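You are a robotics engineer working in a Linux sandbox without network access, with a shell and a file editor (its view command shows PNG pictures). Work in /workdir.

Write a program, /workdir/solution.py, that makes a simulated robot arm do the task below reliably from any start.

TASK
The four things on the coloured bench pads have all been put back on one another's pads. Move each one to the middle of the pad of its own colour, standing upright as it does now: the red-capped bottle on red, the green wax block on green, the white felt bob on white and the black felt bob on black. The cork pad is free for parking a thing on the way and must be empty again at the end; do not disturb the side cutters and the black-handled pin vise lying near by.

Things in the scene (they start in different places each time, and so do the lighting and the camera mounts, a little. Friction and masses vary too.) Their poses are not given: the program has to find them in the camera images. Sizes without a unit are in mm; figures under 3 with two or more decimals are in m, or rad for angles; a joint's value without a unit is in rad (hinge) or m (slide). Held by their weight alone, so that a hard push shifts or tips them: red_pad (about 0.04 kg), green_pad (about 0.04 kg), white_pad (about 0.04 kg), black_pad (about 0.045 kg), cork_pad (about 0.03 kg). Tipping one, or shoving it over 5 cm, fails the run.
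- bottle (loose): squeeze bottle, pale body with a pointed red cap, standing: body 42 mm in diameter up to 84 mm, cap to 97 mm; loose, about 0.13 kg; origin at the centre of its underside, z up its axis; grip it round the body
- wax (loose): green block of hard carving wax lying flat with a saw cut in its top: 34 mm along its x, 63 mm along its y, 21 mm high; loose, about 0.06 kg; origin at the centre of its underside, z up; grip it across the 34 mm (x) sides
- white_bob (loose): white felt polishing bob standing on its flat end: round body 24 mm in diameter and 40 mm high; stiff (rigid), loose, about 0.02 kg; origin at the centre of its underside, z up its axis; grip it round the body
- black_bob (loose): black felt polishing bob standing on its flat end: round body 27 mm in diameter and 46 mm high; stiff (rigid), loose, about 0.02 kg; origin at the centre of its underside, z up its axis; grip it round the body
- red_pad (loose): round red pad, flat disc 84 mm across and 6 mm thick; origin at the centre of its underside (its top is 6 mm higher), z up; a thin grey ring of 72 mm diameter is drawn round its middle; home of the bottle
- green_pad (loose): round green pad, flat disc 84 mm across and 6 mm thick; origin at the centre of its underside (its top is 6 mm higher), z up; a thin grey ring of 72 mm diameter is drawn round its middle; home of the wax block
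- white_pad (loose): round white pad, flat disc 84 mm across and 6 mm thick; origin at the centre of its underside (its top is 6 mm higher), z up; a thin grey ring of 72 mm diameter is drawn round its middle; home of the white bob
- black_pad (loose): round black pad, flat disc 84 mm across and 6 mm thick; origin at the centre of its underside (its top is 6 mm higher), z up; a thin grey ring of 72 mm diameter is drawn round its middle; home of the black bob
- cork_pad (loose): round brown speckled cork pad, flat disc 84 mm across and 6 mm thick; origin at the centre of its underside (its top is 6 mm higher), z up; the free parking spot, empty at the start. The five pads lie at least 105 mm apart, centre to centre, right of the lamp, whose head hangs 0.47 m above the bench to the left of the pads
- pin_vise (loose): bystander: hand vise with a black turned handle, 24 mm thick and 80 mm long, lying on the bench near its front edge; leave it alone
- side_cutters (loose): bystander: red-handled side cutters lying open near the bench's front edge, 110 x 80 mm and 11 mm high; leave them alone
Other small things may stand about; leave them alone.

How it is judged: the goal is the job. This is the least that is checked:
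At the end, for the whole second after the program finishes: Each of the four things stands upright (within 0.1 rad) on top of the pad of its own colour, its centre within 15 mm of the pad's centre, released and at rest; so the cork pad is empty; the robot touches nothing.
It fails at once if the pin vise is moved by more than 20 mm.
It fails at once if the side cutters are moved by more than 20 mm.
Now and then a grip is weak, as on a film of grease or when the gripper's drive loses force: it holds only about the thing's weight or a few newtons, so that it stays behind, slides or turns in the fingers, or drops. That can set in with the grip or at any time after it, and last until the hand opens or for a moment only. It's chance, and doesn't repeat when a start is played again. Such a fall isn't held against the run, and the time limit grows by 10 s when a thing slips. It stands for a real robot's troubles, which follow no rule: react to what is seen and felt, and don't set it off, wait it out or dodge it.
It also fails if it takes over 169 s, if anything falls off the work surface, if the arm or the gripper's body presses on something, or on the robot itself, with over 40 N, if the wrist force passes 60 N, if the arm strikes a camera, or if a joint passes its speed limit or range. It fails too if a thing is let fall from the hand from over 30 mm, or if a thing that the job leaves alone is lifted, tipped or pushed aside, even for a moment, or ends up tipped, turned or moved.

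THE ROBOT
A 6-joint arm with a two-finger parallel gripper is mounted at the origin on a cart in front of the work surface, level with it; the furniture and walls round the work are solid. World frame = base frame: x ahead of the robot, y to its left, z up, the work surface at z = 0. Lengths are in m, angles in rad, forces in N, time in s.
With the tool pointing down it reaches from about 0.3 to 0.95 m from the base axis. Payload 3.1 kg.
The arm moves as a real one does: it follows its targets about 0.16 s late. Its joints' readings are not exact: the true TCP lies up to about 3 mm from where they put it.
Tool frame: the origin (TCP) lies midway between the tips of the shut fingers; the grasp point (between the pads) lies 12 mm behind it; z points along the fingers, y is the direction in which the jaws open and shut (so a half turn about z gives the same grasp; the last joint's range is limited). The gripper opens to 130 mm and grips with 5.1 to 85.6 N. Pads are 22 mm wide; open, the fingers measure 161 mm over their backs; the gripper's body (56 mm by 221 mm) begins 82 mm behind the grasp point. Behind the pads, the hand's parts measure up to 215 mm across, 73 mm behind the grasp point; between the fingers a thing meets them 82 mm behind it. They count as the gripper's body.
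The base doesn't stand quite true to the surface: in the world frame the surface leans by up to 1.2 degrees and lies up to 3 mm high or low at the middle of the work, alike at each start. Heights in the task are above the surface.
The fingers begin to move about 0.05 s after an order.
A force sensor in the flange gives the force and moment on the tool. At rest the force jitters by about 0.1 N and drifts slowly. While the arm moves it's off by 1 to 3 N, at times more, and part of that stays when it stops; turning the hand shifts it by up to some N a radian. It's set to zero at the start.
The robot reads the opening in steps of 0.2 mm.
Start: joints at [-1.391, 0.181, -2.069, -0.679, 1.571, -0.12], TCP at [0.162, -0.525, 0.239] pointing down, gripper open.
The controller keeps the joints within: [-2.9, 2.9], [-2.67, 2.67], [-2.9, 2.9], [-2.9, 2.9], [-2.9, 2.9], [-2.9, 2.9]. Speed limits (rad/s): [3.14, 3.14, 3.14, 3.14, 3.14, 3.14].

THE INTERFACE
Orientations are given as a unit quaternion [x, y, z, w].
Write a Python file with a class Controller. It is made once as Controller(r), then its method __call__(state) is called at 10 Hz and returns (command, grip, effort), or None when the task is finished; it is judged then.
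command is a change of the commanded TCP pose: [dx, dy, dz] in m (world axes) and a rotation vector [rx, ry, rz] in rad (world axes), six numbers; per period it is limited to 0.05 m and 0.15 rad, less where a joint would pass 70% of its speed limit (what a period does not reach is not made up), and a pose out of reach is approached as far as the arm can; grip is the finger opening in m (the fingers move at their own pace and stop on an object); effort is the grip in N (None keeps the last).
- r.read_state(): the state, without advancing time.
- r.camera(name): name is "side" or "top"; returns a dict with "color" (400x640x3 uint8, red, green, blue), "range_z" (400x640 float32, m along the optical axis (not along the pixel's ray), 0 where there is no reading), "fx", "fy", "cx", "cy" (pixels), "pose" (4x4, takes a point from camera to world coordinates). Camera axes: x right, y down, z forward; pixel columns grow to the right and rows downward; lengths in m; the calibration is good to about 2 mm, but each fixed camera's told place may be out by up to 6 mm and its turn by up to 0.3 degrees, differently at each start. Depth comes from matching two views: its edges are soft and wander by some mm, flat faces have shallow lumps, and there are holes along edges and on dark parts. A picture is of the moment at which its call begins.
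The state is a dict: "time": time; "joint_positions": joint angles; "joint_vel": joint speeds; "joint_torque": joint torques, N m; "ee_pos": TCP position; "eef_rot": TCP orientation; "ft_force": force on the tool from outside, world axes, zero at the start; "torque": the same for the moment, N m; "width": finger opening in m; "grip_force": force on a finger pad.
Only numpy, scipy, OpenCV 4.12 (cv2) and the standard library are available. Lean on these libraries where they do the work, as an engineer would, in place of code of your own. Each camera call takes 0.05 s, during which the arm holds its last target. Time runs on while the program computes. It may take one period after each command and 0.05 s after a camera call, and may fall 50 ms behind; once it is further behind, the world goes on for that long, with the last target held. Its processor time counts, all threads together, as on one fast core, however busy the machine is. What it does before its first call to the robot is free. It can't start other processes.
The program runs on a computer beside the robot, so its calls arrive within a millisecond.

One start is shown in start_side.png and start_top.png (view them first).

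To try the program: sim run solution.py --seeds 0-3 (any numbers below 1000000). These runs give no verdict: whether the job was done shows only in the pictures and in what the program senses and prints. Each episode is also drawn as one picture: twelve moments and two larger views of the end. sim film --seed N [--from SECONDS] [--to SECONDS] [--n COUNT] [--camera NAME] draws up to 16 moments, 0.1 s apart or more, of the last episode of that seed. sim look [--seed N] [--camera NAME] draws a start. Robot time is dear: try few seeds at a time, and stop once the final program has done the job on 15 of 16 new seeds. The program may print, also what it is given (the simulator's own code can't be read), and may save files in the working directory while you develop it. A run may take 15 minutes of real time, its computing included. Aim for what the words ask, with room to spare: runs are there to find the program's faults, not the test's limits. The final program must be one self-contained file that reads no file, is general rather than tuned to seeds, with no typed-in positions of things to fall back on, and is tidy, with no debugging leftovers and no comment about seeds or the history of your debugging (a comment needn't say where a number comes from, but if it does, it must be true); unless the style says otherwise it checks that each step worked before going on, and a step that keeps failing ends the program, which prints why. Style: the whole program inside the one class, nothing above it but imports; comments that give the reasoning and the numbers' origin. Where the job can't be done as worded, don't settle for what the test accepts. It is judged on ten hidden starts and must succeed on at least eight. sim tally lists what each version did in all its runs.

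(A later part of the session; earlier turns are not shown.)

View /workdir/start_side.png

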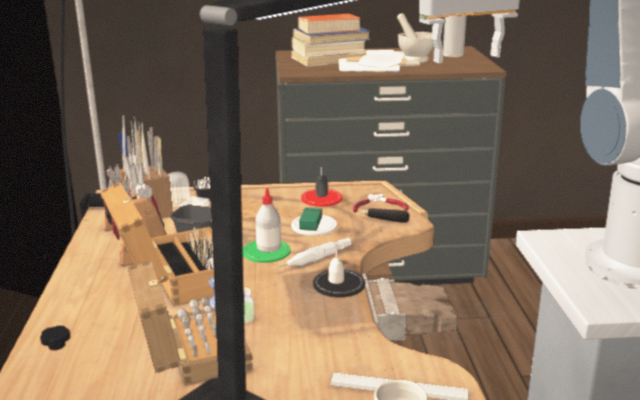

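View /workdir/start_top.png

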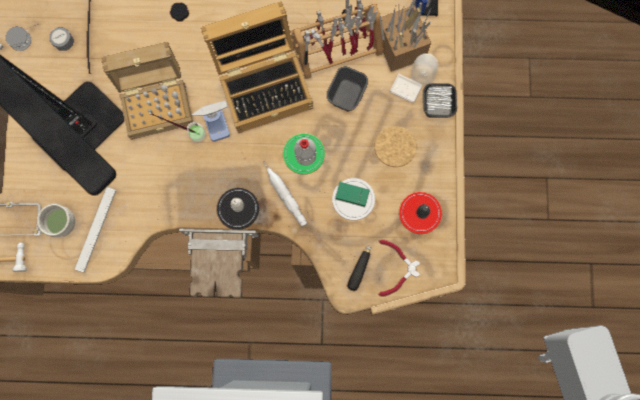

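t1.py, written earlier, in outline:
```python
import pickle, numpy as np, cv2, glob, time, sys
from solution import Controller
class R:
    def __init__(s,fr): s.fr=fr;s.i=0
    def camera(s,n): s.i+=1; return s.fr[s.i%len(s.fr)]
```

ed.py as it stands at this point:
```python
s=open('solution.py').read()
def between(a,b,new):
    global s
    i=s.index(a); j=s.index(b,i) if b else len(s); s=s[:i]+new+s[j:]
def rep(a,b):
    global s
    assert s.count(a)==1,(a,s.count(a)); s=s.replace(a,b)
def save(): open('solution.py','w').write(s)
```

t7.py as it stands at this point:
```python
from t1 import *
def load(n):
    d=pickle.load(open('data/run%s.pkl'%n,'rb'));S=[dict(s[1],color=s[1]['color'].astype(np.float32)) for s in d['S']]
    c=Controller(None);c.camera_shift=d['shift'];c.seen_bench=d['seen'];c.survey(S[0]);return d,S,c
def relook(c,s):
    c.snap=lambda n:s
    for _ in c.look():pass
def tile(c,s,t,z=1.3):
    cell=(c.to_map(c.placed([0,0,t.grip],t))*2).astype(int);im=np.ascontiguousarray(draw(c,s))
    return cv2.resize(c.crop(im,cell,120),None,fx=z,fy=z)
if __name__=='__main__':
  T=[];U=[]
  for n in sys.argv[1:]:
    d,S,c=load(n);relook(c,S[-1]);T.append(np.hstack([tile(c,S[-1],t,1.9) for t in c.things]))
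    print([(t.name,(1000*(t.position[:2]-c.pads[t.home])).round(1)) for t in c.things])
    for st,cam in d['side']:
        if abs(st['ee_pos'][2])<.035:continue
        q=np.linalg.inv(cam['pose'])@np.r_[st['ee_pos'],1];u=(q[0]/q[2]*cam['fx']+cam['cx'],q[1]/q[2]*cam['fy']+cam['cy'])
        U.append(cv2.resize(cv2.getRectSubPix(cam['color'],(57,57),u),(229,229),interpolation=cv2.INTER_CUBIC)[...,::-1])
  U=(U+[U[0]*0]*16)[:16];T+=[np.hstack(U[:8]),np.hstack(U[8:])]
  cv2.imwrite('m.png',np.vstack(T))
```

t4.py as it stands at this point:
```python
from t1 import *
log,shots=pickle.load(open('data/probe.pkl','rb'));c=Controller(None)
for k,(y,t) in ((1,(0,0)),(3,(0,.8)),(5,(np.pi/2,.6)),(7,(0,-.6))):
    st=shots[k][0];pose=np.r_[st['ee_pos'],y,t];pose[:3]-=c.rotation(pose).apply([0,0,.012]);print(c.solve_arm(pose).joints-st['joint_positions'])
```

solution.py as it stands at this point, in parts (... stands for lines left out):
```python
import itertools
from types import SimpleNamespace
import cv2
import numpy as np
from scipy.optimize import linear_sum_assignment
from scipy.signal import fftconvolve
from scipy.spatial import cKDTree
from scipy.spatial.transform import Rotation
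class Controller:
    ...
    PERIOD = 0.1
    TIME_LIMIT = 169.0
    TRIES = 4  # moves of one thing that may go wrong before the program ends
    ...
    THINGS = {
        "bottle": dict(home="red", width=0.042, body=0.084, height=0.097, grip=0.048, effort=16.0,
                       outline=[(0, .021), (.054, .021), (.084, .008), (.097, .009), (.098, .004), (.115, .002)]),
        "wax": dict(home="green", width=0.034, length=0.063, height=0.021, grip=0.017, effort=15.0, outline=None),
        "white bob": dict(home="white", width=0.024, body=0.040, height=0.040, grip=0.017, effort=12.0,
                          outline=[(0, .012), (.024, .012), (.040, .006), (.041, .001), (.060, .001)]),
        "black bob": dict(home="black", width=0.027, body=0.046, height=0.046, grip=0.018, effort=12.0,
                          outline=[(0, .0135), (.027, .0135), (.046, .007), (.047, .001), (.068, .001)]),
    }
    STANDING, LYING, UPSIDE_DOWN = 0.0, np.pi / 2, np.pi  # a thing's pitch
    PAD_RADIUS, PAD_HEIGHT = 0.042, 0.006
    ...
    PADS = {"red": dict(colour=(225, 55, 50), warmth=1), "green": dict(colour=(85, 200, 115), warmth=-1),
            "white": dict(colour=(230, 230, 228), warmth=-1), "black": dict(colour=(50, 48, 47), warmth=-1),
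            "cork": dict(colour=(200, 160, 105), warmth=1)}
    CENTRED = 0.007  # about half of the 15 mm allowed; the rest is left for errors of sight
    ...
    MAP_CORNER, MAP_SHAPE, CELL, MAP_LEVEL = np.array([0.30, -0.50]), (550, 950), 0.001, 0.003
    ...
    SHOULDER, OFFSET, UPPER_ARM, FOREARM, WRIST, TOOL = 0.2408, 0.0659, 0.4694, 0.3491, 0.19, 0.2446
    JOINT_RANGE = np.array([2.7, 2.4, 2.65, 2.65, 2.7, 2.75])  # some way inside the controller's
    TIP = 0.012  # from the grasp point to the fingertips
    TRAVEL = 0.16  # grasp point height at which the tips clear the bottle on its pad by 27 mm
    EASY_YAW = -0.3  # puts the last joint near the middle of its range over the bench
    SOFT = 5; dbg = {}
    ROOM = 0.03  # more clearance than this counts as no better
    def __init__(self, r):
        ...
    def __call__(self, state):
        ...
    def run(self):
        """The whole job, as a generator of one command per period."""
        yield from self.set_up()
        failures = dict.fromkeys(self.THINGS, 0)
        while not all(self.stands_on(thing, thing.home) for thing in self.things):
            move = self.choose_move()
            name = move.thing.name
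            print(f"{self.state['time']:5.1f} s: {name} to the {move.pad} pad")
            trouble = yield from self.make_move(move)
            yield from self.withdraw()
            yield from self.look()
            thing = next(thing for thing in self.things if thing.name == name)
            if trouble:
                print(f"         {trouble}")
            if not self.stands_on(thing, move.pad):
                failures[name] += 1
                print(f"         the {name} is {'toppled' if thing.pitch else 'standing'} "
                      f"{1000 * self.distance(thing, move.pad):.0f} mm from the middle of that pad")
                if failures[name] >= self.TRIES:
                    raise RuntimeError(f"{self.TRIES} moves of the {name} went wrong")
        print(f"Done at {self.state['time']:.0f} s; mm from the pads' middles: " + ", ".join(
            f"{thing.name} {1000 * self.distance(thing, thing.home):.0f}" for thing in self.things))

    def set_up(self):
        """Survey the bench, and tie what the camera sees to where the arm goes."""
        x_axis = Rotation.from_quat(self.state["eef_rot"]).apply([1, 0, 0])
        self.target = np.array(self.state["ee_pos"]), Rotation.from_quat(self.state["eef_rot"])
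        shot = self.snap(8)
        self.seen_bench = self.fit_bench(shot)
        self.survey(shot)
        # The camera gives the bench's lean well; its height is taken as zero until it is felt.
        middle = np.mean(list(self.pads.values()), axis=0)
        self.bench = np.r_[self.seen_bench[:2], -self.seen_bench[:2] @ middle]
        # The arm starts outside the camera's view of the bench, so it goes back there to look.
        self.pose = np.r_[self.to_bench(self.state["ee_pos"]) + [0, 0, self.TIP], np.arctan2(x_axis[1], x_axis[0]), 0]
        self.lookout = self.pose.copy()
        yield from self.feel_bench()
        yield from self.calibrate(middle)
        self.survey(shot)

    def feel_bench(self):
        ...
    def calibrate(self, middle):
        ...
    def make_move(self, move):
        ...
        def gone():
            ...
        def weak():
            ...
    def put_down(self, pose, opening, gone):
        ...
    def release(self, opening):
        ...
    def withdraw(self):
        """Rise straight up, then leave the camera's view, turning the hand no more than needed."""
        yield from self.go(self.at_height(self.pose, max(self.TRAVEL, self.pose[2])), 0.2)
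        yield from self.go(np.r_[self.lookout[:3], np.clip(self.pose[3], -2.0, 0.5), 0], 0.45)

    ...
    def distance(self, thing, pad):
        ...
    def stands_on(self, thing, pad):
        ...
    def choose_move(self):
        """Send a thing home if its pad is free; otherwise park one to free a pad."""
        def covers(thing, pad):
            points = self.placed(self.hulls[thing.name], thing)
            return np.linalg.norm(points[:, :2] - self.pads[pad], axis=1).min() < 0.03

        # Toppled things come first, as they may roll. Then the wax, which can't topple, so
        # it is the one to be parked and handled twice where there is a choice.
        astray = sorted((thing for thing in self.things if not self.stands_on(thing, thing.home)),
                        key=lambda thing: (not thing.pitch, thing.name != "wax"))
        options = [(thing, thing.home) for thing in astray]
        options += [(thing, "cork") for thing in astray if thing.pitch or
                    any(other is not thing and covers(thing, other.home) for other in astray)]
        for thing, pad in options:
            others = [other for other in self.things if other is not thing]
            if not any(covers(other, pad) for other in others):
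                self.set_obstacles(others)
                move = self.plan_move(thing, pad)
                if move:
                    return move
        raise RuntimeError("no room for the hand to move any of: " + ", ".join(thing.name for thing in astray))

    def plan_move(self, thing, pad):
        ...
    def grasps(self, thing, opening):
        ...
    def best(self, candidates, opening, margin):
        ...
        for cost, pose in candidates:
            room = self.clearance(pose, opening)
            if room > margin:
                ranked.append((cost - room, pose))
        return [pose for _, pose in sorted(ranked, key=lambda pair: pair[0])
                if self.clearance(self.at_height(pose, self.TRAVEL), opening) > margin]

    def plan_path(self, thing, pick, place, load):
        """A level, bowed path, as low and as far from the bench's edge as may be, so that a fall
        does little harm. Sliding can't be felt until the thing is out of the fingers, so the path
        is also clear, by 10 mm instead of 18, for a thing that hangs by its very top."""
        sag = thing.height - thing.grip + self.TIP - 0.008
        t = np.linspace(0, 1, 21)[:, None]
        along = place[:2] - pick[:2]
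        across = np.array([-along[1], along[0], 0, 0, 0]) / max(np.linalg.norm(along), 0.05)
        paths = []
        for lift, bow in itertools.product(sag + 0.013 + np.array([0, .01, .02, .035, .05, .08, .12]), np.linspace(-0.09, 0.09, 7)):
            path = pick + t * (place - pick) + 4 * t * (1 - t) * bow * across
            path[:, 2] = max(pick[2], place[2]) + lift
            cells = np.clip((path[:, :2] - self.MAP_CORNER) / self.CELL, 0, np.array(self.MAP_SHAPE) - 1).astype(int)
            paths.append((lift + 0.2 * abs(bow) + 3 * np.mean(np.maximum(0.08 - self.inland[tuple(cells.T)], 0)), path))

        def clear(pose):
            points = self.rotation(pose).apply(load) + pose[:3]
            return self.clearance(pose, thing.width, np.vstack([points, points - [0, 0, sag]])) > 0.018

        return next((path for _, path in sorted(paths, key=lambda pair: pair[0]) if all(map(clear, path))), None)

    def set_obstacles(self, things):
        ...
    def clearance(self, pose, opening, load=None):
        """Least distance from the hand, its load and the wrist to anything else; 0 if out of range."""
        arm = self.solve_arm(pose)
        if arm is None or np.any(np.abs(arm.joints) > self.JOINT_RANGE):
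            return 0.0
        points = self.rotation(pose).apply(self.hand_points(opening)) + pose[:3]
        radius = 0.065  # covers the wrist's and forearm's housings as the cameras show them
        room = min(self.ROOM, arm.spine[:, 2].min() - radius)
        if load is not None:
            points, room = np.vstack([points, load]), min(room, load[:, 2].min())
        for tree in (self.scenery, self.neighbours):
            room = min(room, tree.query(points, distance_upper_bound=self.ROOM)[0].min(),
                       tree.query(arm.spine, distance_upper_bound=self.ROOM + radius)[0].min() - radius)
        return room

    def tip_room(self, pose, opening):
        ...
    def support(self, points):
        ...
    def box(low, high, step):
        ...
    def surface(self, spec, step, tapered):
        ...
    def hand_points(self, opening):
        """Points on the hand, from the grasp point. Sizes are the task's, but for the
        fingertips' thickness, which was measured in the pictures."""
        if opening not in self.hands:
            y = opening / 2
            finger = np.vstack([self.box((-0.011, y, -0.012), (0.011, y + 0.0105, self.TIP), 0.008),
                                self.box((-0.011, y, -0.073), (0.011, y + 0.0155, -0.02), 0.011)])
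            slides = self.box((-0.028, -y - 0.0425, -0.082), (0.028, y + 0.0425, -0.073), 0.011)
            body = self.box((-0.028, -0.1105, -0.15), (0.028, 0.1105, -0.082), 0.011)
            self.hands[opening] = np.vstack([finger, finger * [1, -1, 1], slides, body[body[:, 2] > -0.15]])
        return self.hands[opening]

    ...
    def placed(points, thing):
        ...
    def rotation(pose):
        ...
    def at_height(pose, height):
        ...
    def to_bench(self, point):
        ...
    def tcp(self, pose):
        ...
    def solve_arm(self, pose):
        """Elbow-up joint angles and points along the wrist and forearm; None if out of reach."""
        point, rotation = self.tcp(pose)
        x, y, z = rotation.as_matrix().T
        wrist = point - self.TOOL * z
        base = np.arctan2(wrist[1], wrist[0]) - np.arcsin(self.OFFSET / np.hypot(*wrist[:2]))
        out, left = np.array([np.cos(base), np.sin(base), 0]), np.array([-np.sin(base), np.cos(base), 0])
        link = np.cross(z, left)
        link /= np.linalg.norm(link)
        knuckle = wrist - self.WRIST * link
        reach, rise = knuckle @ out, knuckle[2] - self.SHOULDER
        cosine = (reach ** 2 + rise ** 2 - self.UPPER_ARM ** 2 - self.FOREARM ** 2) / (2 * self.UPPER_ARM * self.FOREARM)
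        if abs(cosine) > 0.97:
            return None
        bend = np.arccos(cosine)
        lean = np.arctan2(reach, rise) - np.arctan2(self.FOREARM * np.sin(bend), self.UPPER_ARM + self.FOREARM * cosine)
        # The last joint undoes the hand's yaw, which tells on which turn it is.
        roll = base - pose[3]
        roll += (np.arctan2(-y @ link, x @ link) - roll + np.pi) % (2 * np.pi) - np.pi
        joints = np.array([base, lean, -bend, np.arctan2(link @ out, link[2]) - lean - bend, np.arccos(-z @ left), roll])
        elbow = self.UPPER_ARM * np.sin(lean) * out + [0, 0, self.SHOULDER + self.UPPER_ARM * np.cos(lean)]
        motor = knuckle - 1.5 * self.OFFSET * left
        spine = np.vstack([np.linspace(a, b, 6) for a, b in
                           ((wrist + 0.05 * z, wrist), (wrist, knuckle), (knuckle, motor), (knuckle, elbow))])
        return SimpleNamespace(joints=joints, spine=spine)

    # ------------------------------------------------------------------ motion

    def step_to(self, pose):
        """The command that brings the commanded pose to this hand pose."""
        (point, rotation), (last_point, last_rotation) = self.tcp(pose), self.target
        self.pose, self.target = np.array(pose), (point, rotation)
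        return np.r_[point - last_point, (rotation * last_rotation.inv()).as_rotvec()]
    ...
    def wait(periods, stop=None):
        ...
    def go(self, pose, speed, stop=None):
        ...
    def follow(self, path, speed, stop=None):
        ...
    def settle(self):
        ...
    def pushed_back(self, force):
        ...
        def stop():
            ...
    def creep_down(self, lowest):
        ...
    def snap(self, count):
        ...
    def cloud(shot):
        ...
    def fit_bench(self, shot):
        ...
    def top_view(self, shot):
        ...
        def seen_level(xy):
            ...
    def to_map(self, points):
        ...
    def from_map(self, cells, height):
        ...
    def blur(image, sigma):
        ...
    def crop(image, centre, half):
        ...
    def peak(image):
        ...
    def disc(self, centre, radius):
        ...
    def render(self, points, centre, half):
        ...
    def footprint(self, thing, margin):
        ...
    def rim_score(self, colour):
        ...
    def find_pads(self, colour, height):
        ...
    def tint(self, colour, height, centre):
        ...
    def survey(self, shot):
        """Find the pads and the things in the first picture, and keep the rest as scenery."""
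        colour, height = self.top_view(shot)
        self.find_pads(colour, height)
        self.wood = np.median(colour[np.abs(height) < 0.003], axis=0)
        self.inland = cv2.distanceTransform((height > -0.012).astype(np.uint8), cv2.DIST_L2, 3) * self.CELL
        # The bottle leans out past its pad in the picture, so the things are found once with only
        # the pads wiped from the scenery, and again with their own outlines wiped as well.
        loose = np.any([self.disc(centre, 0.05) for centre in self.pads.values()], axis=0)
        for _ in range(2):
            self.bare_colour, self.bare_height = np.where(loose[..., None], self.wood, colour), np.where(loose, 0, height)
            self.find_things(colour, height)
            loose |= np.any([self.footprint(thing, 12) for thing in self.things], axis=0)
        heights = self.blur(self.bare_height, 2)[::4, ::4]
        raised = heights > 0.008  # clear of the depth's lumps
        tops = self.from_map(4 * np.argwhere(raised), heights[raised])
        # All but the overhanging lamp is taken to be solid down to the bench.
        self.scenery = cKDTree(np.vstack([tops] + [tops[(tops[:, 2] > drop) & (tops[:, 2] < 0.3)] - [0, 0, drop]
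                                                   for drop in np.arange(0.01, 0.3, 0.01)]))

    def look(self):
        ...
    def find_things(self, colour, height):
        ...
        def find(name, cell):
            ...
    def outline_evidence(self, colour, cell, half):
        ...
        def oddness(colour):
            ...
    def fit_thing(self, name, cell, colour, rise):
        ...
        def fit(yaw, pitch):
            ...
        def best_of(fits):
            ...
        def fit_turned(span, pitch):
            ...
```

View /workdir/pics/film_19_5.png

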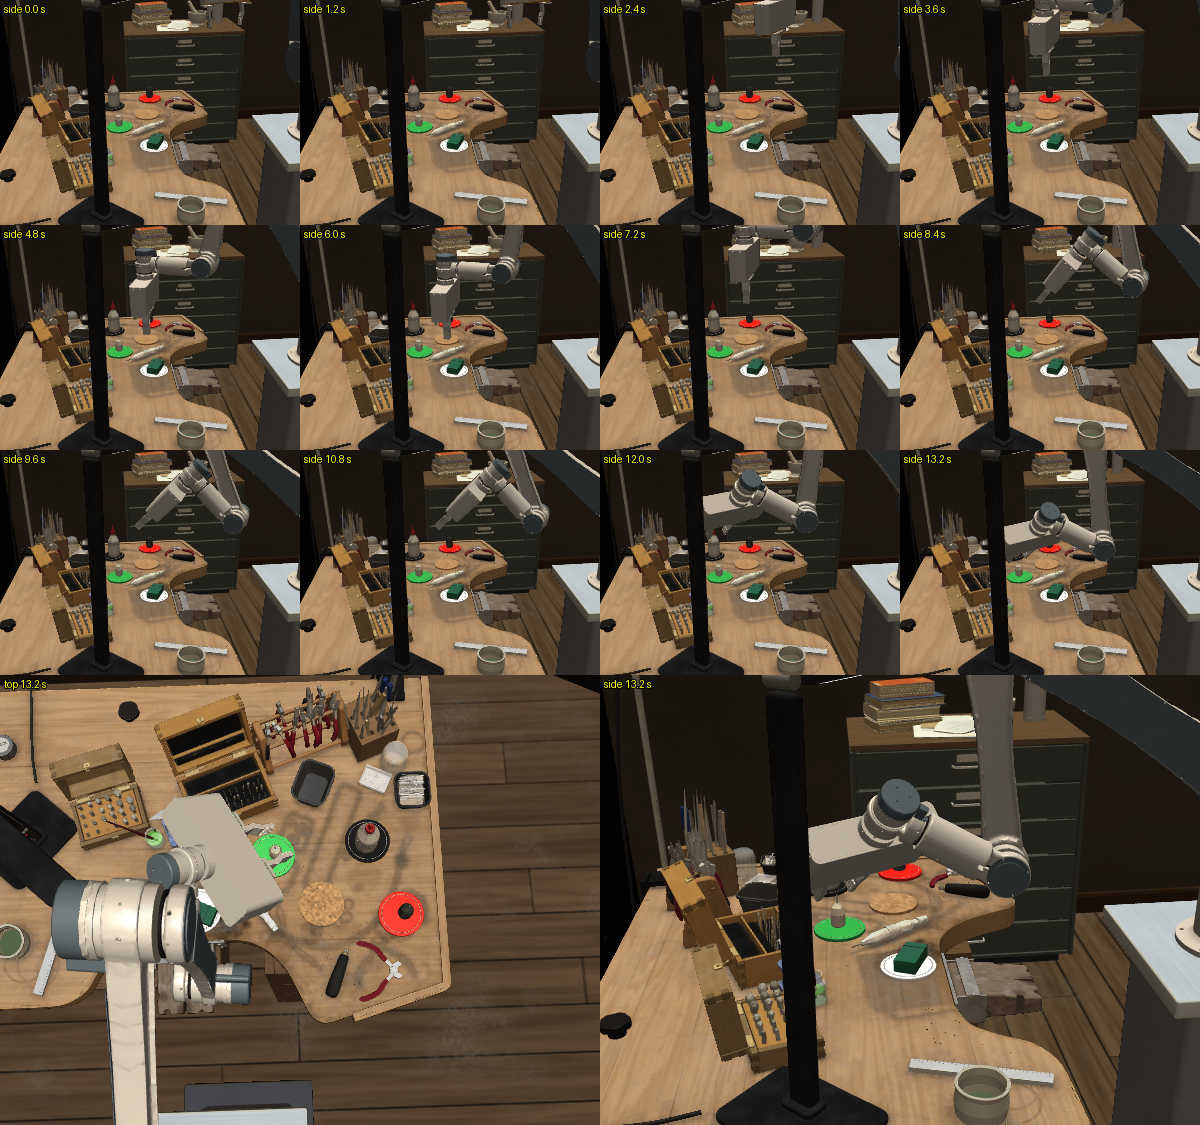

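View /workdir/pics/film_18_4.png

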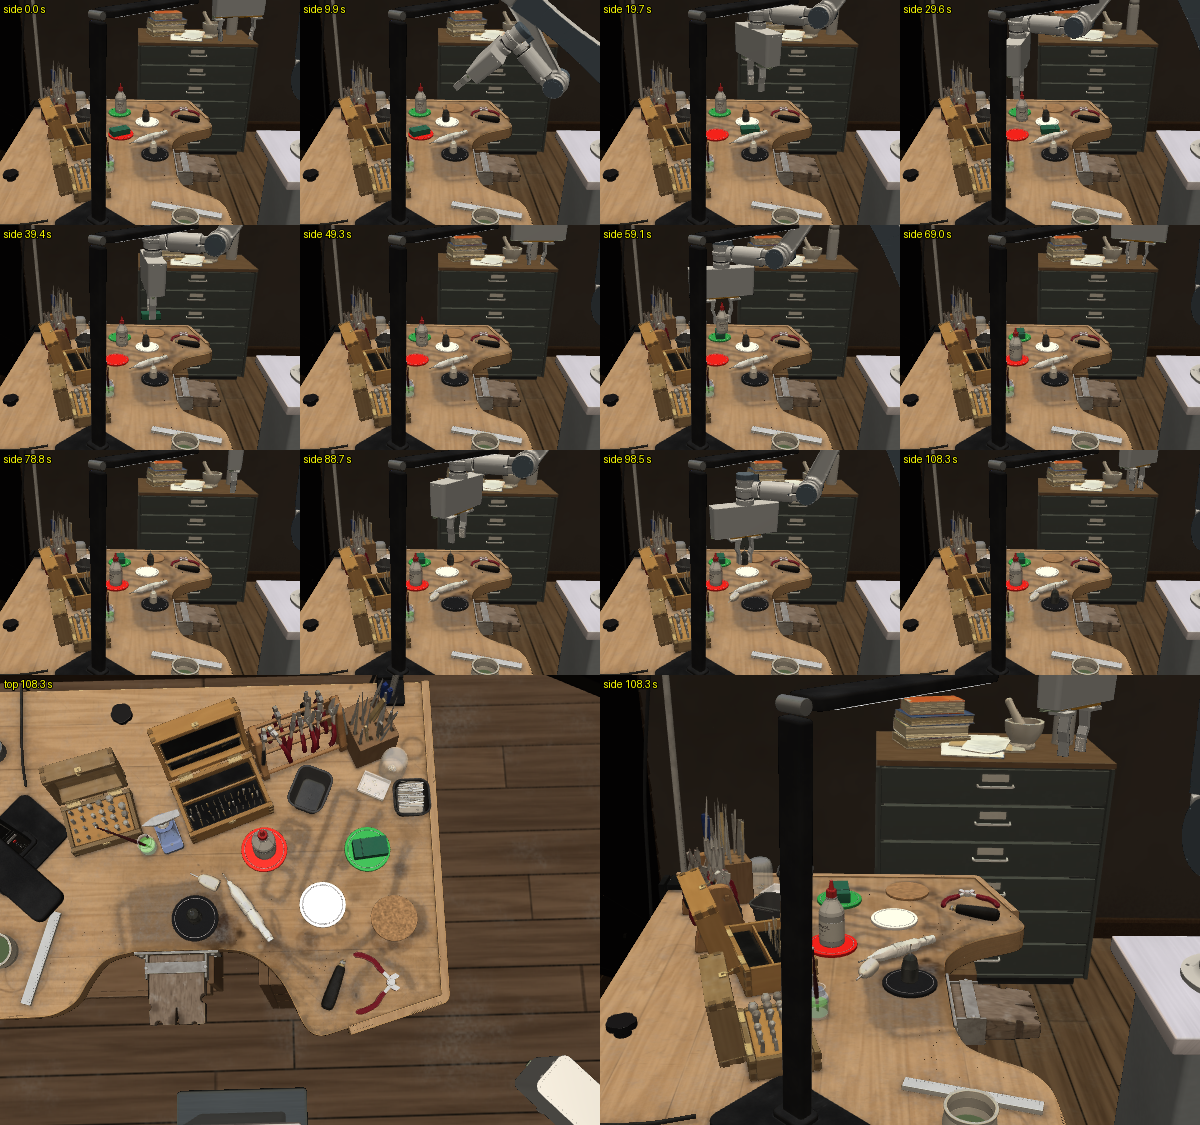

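```bash
cd /workdir; cat > arm.py <<'E'
from t1 import *
log,shots=pickle.load(open('data/probe.pkl','rb'));c=Controller(None)
rows=[]
for k in (3,5,7,8):
    st,t,s=shots[k];q=st['joint_positions'];P=[]
    for cam,ref in((t,shots[0][1]),(s,shots[0][2])):
        z=cam['range_z'];m=(z>0)&((ref['range_z']-z>.08)|(ref['range_z']==0));m=cv2.erode(m.astype(np.uint8),np.ones((3,3)))>0
        P.append(c.cloud(cam)[m])
    P=np.vstack(P);P=P[(P[:,2]>.1)]
    out=np.array([np.cos(q[0]),np.sin(q[0]),0]);left=np.array([-out[1],out[0],0]);A=np.c_[P@out,P@left,P[:,2]]
    sh=np.array([0,0,.2408]);d=lambda a:np.array([np.sin(a),0,np.cos(a)]);el=sh+.4694*d(q[1]);kn=el+.3491*d(q[1]-q[2]);wr=kn+.19*d(q[1]-q[2]+q[3])+[0,.0659,0]
    ims=[]
    for ax,o in ((1,.3),(2,.8)):
        im=np.zeros((700,700,3),np.uint8);px=lambda p:(np.int32((p[...,0]+.1)*1000),np.int32((o-p[...,ax])*1000))
        u,v=px(A);ok=(u>=0)&(u<700)&(v>=0)&(v<700);col=cv2.applyColorMap(np.clip((A[ok,2] if ax==1 else A[ok,1]+.3)/.8*255,0,255).astype(np.uint8)[:,None],cv2.COLORMAP_TURBO)[:,0];im[v[ok],u[ok]]=col;im=cv2.dilate(im,np.ones((2,2)))
        for g in range(0,700,50):cv2.line(im,(g,0),(g,700),(60,60,60));cv2.line(im,(0,g),(700,g),(60,60,60));cv2.putText(im,'%.2f'%(o-g/1000),(0,g),0,.4,(255,255,255))
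        for p in(sh,el,kn,wr):cv2.circle(im,tuple(int(x) for x in px(p)),5,(255,255,255),-1)
        ims.append(im[:520] if ax==1 else im)
    rows.append(np.vstack(ims))
cv2.imwrite('m.png',cv2.resize(np.hstack(rows),None,fx=.72,fy=.72,interpolation=cv2.INTER_AREA))
E
python3 arm.py
```

View /workdir/m.png

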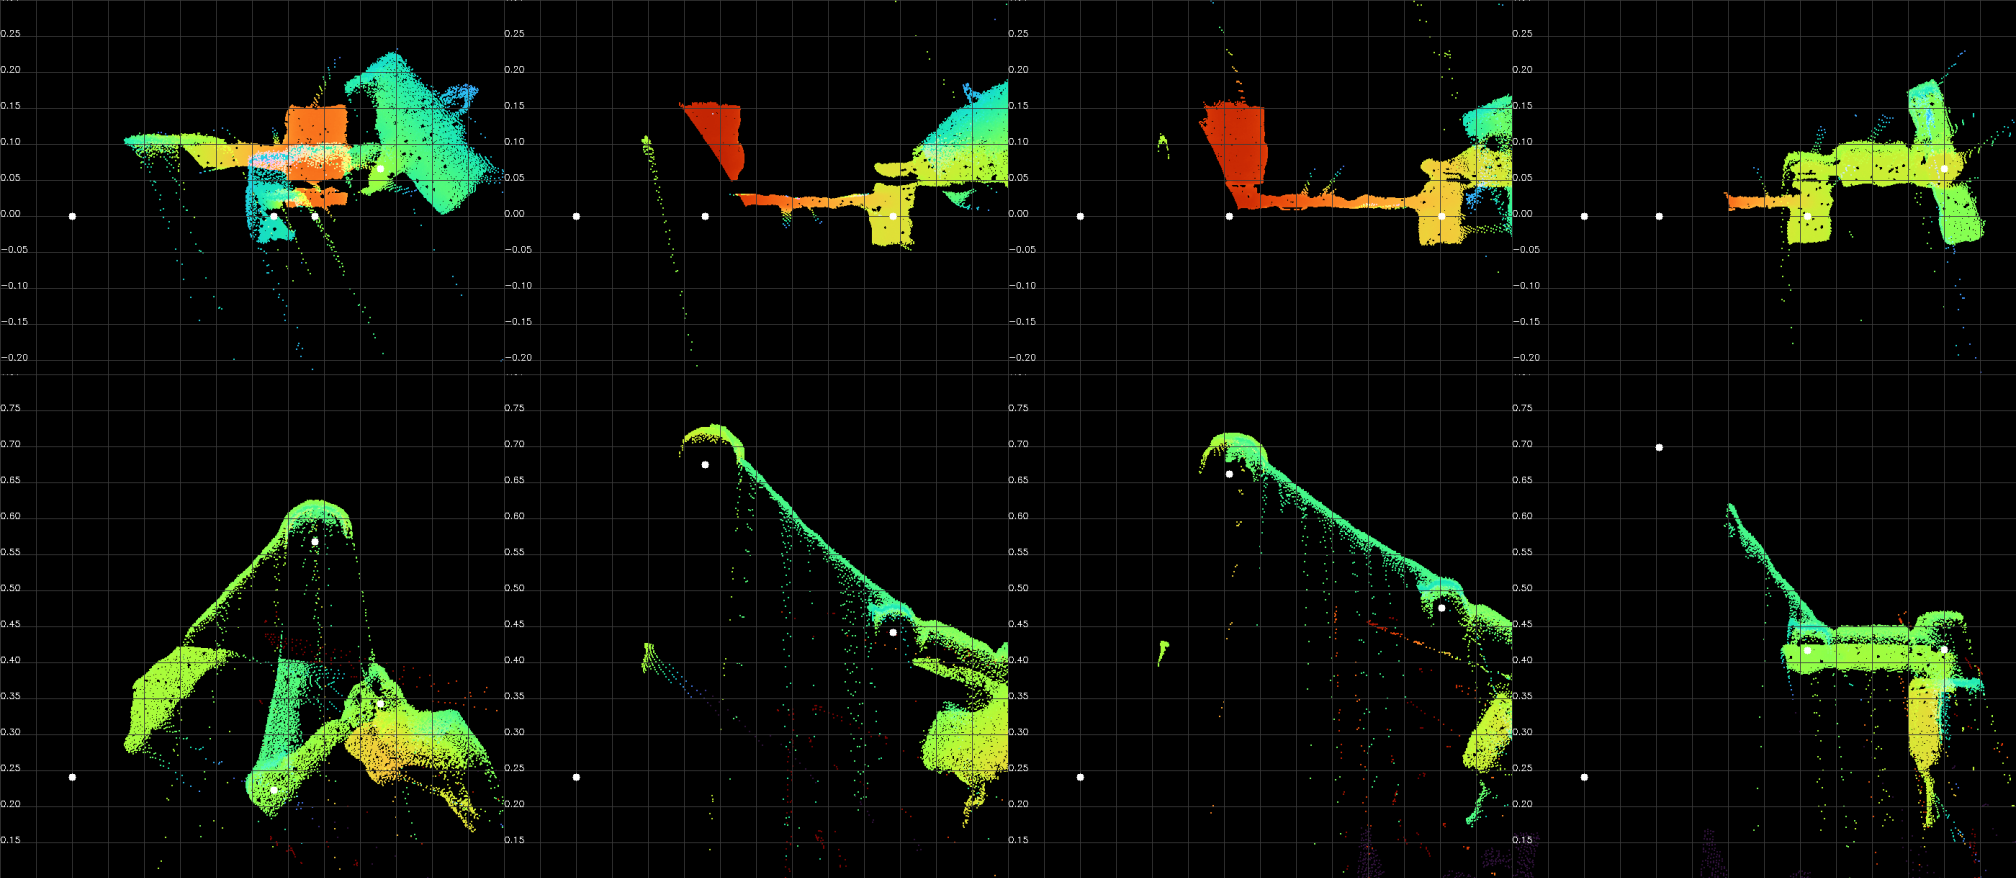

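```bash
cd /workdir; cat > ed6.py <<'E'
from ed import *
import ed
between('        motor = knuckle - 1.5','    # ------------------------------------------------------------------ motion','''        # The links and housings as rods, with sideways offsets and radii (35 and 52 mm, here with
        # 10 mm or more added) measured in depth pictures of the arm.
        rods = ((wrist + 0.04 * z, wrist - 0.03 * z, 0.045), (wrist, knuckle, 0.045),
                (knuckle, knuckle - 0.09 * left, 0.045), (knuckle - 0.045 * left, elbow + 0.02 * left, 0.05),
                (elbow + 0.03 * left, elbow + 0.135 * left, 0.065),
                (elbow + 0.09 * left, 0.09 * left + [0, 0, self.SHOULDER], 0.065))
        starts, ends, radii = map(np.array, zip(*rods))
        return SimpleNamespace(joints=joints, spine=np.linspace(starts, ends, 12).reshape(-1, 3), radii=np.tile(radii, 12))

''')
rep('"""Elbow-up joint angles and points along the wrist and forearm; None if out of reach."""','"""Elbow-up joint angles and balls that cover the arm; None if out of reach."""')
rep('''        radius = 0.065  # covers the wrist's and forearm's housings as the cameras show them
        room = min(self.ROOM, arm.spine[:, 2].min() - radius)
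''','''        room = min(self.ROOM, np.min(arm.spine[:, 2] - arm.radii))
''')
rep("tree.query(arm.spine, distance_upper_bound=self.ROOM + radius)[0].min() - radius)","np.min(tree.query(arm.spine, distance_upper_bound=0.1)[0] - arm.radii))")
rep("its load and the wrist to anything","its load and the arm to anything")
rep('''            body = self.box((-0.028, -0.1105, -0.15), (0.028, 0.1105, -0.082), 0.011)
            self.hands[opening] = np.vstack([finger, finger * [1, -1, 1], slides, body[body[:, 2] > -0.15]])''',
'''            body = self.box((-0.028, -0.1105, -0.195), (0.028, 0.1105, -0.082), 0.014)
            self.hands[opening] = np.vstack([finger, finger * [1, -1, 1], slides, body])''')
rep("fingertips' thickness, which was measured","fingertips' thickness and the body's length, which were measured")
between('''        # All but the overhanging lamp''','    def look(','''        # The camera sees only tops. All is taken to be solid down to the bench, but for the lamp's
        # overhanging head, which is taken to be 30 mm thick.
        depths = np.where(tops[:, 2] < 0.3, tops[:, 2], 0.03)
        self.scenery = cKDTree(np.vstack([tops[depths >= drop] - [0, 0, drop] for drop in np.arange(0, 0.3, 0.01)]))

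''')
between('        options = [(thing, thing.home)','    def plan_path(','''        options = [(thing, thing.home, self.STANDING) for thing in astray]
        options += [(thing, "cork", self.STANDING) for thing in astray if thing.pitch or
                    any(other is not thing and covers(thing, other.home) for other in astray)]
        # One move turns a thing by a right angle at most. One that is upside down, or that lies
        # where a slanted hand can't get at it, is first laid flat in a handier way.
        options = [option for option in options if option[0].pitch != self.UPSIDE_DOWN]
        options += [(thing, pad, self.LYING) for thing in astray if thing.pitch for pad in self.pads]
        for thing, pad, pitch in options:
            others = [other for other in self.things if other is not thing]
            if not any(covers(other, pad) for other in others):
                self.set_obstacles(others)
                move = self.plan_move(thing, pad, pitch)
                if move:
                    return move
        raise RuntimeError("no room for the hand to move any of: " + ", ".join(thing.name for thing in astray))

    def plan_move(self, thing, pad, pitch):
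        """The grasp, set-down and path that leave most room, or None if there are none."""
        points, middle = self.placed(self.hulls[thing.name], thing), self.placed([0, 0, thing.grip], thing)
        goal = np.r_[self.pads[pad], self.PAD_HEIGHT + (thing.width / 2 if pitch else thing.grip)]
        axis = (middle - thing.position) / thing.grip
        turning = pitch != thing.pitch

        def can_be_stood_up(direction):
            laid = SimpleNamespace(**{**vars(thing), "position": goal - thing.grip * direction, "pitch": self.LYING,
                                      "yaw": np.arctan2(direction[1], direction[0])})
            return next(self.best(self.grasps(laid, opening, True), opening, 0.012), None) is not None

        # The fingers open 13 mm wide of the thing on each side; in a tight spot less will do.
        for opening, margin in ((thing.width + 0.026, 0.01), (thing.width + 0.012, 0.004)):
            for pick in itertools.islice(self.best(self.grasps(thing, opening, turning), opening, margin), 4):
                hand = self.rotation(pick).inv()
                tilt = pick[4] - turning * np.sign(pick[4]) * np.pi / 2
                places = []
                for turn in np.arange(-12, 13) * np.pi / 12:
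                    place = np.r_[0, 0, 0, pick[3] + turn, tilt]
                    place[:3] = goal - self.rotation(place).apply(hand.apply(middle - pick[:3]))
                    rise = max(0, 0.003 - self.tip_room(place, opening))
                    place[2] += rise
                    places.append((rise + 0.003 * abs(turn), place))
                useful = (place for place in self.best(places, opening, margin)
                          if not pitch or can_be_stood_up(self.rotation(place).apply(hand.apply(axis))))
                for place in itertools.islice(useful, 2):
                    path = self.plan_path(thing, pick, place, hand.apply(points - pick[:3]))
                    if path is not None:
                        return SimpleNamespace(thing=thing, pad=pad, pitch=pitch, opening=opening,
                                               pick=pick, place=place, path=path)
        return None

    def grasps(self, thing, opening, turning):
        """Candidate (cost, pose) pairs; a cost is the clearance worth giving up to avoid it."""
        any_yaw = thing.outline and thing.pitch != self.LYING
        yaws = np.arange(-7, 6) * np.pi / 12 if any_yaw else thing.yaw + np.arange(-3, 3) * np.pi
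        # The right angle of a turn is shared between picking up and setting down. Otherwise a tilt
        # only serves to swing the long body of the gripper away from a tall neighbour.
        tilts = np.radians([30, 37, 45, 53, 60] if turning else [0, 17, 32])
        candidates = []
        for yaw, tilt in itertools.product(yaws[np.abs(yaws) < 3.5], np.union1d(tilts, -tilts)):
            if turning and thing.pitch == self.LYING and tilt * np.cos(yaw - thing.yaw) > 0:
                continue  # the fingers must point toward the base, or it would be stood on its head
            pose = np.r_[self.placed([0, 0, thing.grip], thing), yaw, tilt]
            rise = max(0, 0.003 - self.tip_room(pose, opening))
            pose[2] += rise
            slant = 0.01 * abs(abs(tilt) - np.pi / 4) if turning else 0.04 * abs(tilt)
            candidates.append((slant + rise + 0.002 * abs(yaw - self.EASY_YAW), pose))
        return candidates

    def best(self, candidates, opening, margin):
        """Best first, the candidates that are clear of everything by a margin, as are the ways there and back."""
        rooms = [(self.clearance(pose, opening), cost, pose) for cost, pose in candidates]
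        for room, _, pose in sorted(rooms, key=lambda entry: entry[1] - entry[0]):
            above = self.at_height(pose, self.TRAVEL)
            legs = (pose, above), (above, self.pose), (above, self.lookout_from(above))
            if room > margin and all(self.clearance(point, opening) > margin
                                     for start, end in legs for point in np.linspace(start, end, 8, endpoint=False)):
                yield pose

''')
rep('''        yield from self.go(np.r_[self.lookout[:3], np.clip(self.pose[3], -2.0, 0.5), 0], 0.45)
''','''        yield from self.go(self.lookout_from(self.pose), 0.45)

    def lookout_from(self, pose):
        """Where the arm waits during a look. The hand keeps its yaw as far as the last joint allows."""
        return np.r_[self.lookout, np.clip(pose[3], -2.0, 0.5), 0]
''')
rep("Rise straight up, then leave the camera's view, turning the hand no more than needed.","Rise straight up, then leave the camera's view.")
rep("self.lookout = self.pose.copy()","self.lookout = self.pose[:3].copy()")
rep('''            print(f"{self.state['time']:5.1f} s: {name} to the {move.pad} pad")''','''            print(f"{self.state['time']:5.1f} s: {name} to the {move.pad} pad{', lying' if move.pitch else ''}")''')
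save()
E
python3 ed6.py; sed -i "s/s.plan_move(t,'tmp')/s.plan_move(t,'tmp',s.LYING)/" lay.txt
cat > t8.py <<'E'
from t7 import *
d,S,c=load(81524);c.bench=d['bench'];c.pose=d['L'][-1][1];c.lookout=c.pose[:3];c.toppled={'white bob'};relook(c,S[-1])
print([(t.name,t.position,t.yaw,t.pitch) for t in c.things],c.dbg['white bob'])
t=time.process_time();m=c.choose_move();print(time.process_time()-t,m.thing.name,m.pad,m.pitch,m.pick,m.place,m.path[10])
print('crash pose',[c.clearance(np.array([.611,-.119,z,-1.047,.785]),.05) for z in (.16,.1,.06,.025)])
print('left pad',[round(c.clearance(np.array([.5,.035,z,-.3,0]),.05),3) for z in (.2,.16,.1,.06,.025)])
cv2.imwrite('m.png',np.hstack([tile(c,S[-1],t,1.9) for t in c.things]))
E
python3 t8.py
```

View /workdir/m.png

```text
[('bottle', array([ 0.6354, -0.1077,  0.006 ]), 0, 0.0), ('wax', array([ 0.6285, -0.2996,  0.006 ]), np.float64(1.6929693744344996), 0.0), ('black bob', array([0.5111, 0.0193, 0.006 ]), 0, 0.0), ('white bob', array([ 0.5662, -0.0231,  0.012 ]), np.float64(1.0995574287564276), 1.5707963267948966)] {'turn': [318, 449, 622, 787, 717, 563, 445, 354, 330, 375, 473, 635, 726, 730, 576, 444, 315, 267], 'fits': [(717, 2584, 0.83), (685, 2232, 0.68), (802, 3184, 1.05)]}
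0.42595214000000015 white bob white 1.5707963267948966 [ 0.5739 -0.008   0.021   1.0996  0.    ] [ 0.528  -0.21    0.027   1.0996  0.    ] [ 0.551  -0.109   0.087   1.0996  0.    ]
crash pose [np.float64(0.022807775825216425), np.float64(0.001235833484544855), np.float64(-0.024045271521361787), np.float64(-0.035614279669762605)]
left pad [np.float64(0.016), np.float64(0.016), np.float64(0.019), np.float64(0.002), np.float64(0.001)]
```

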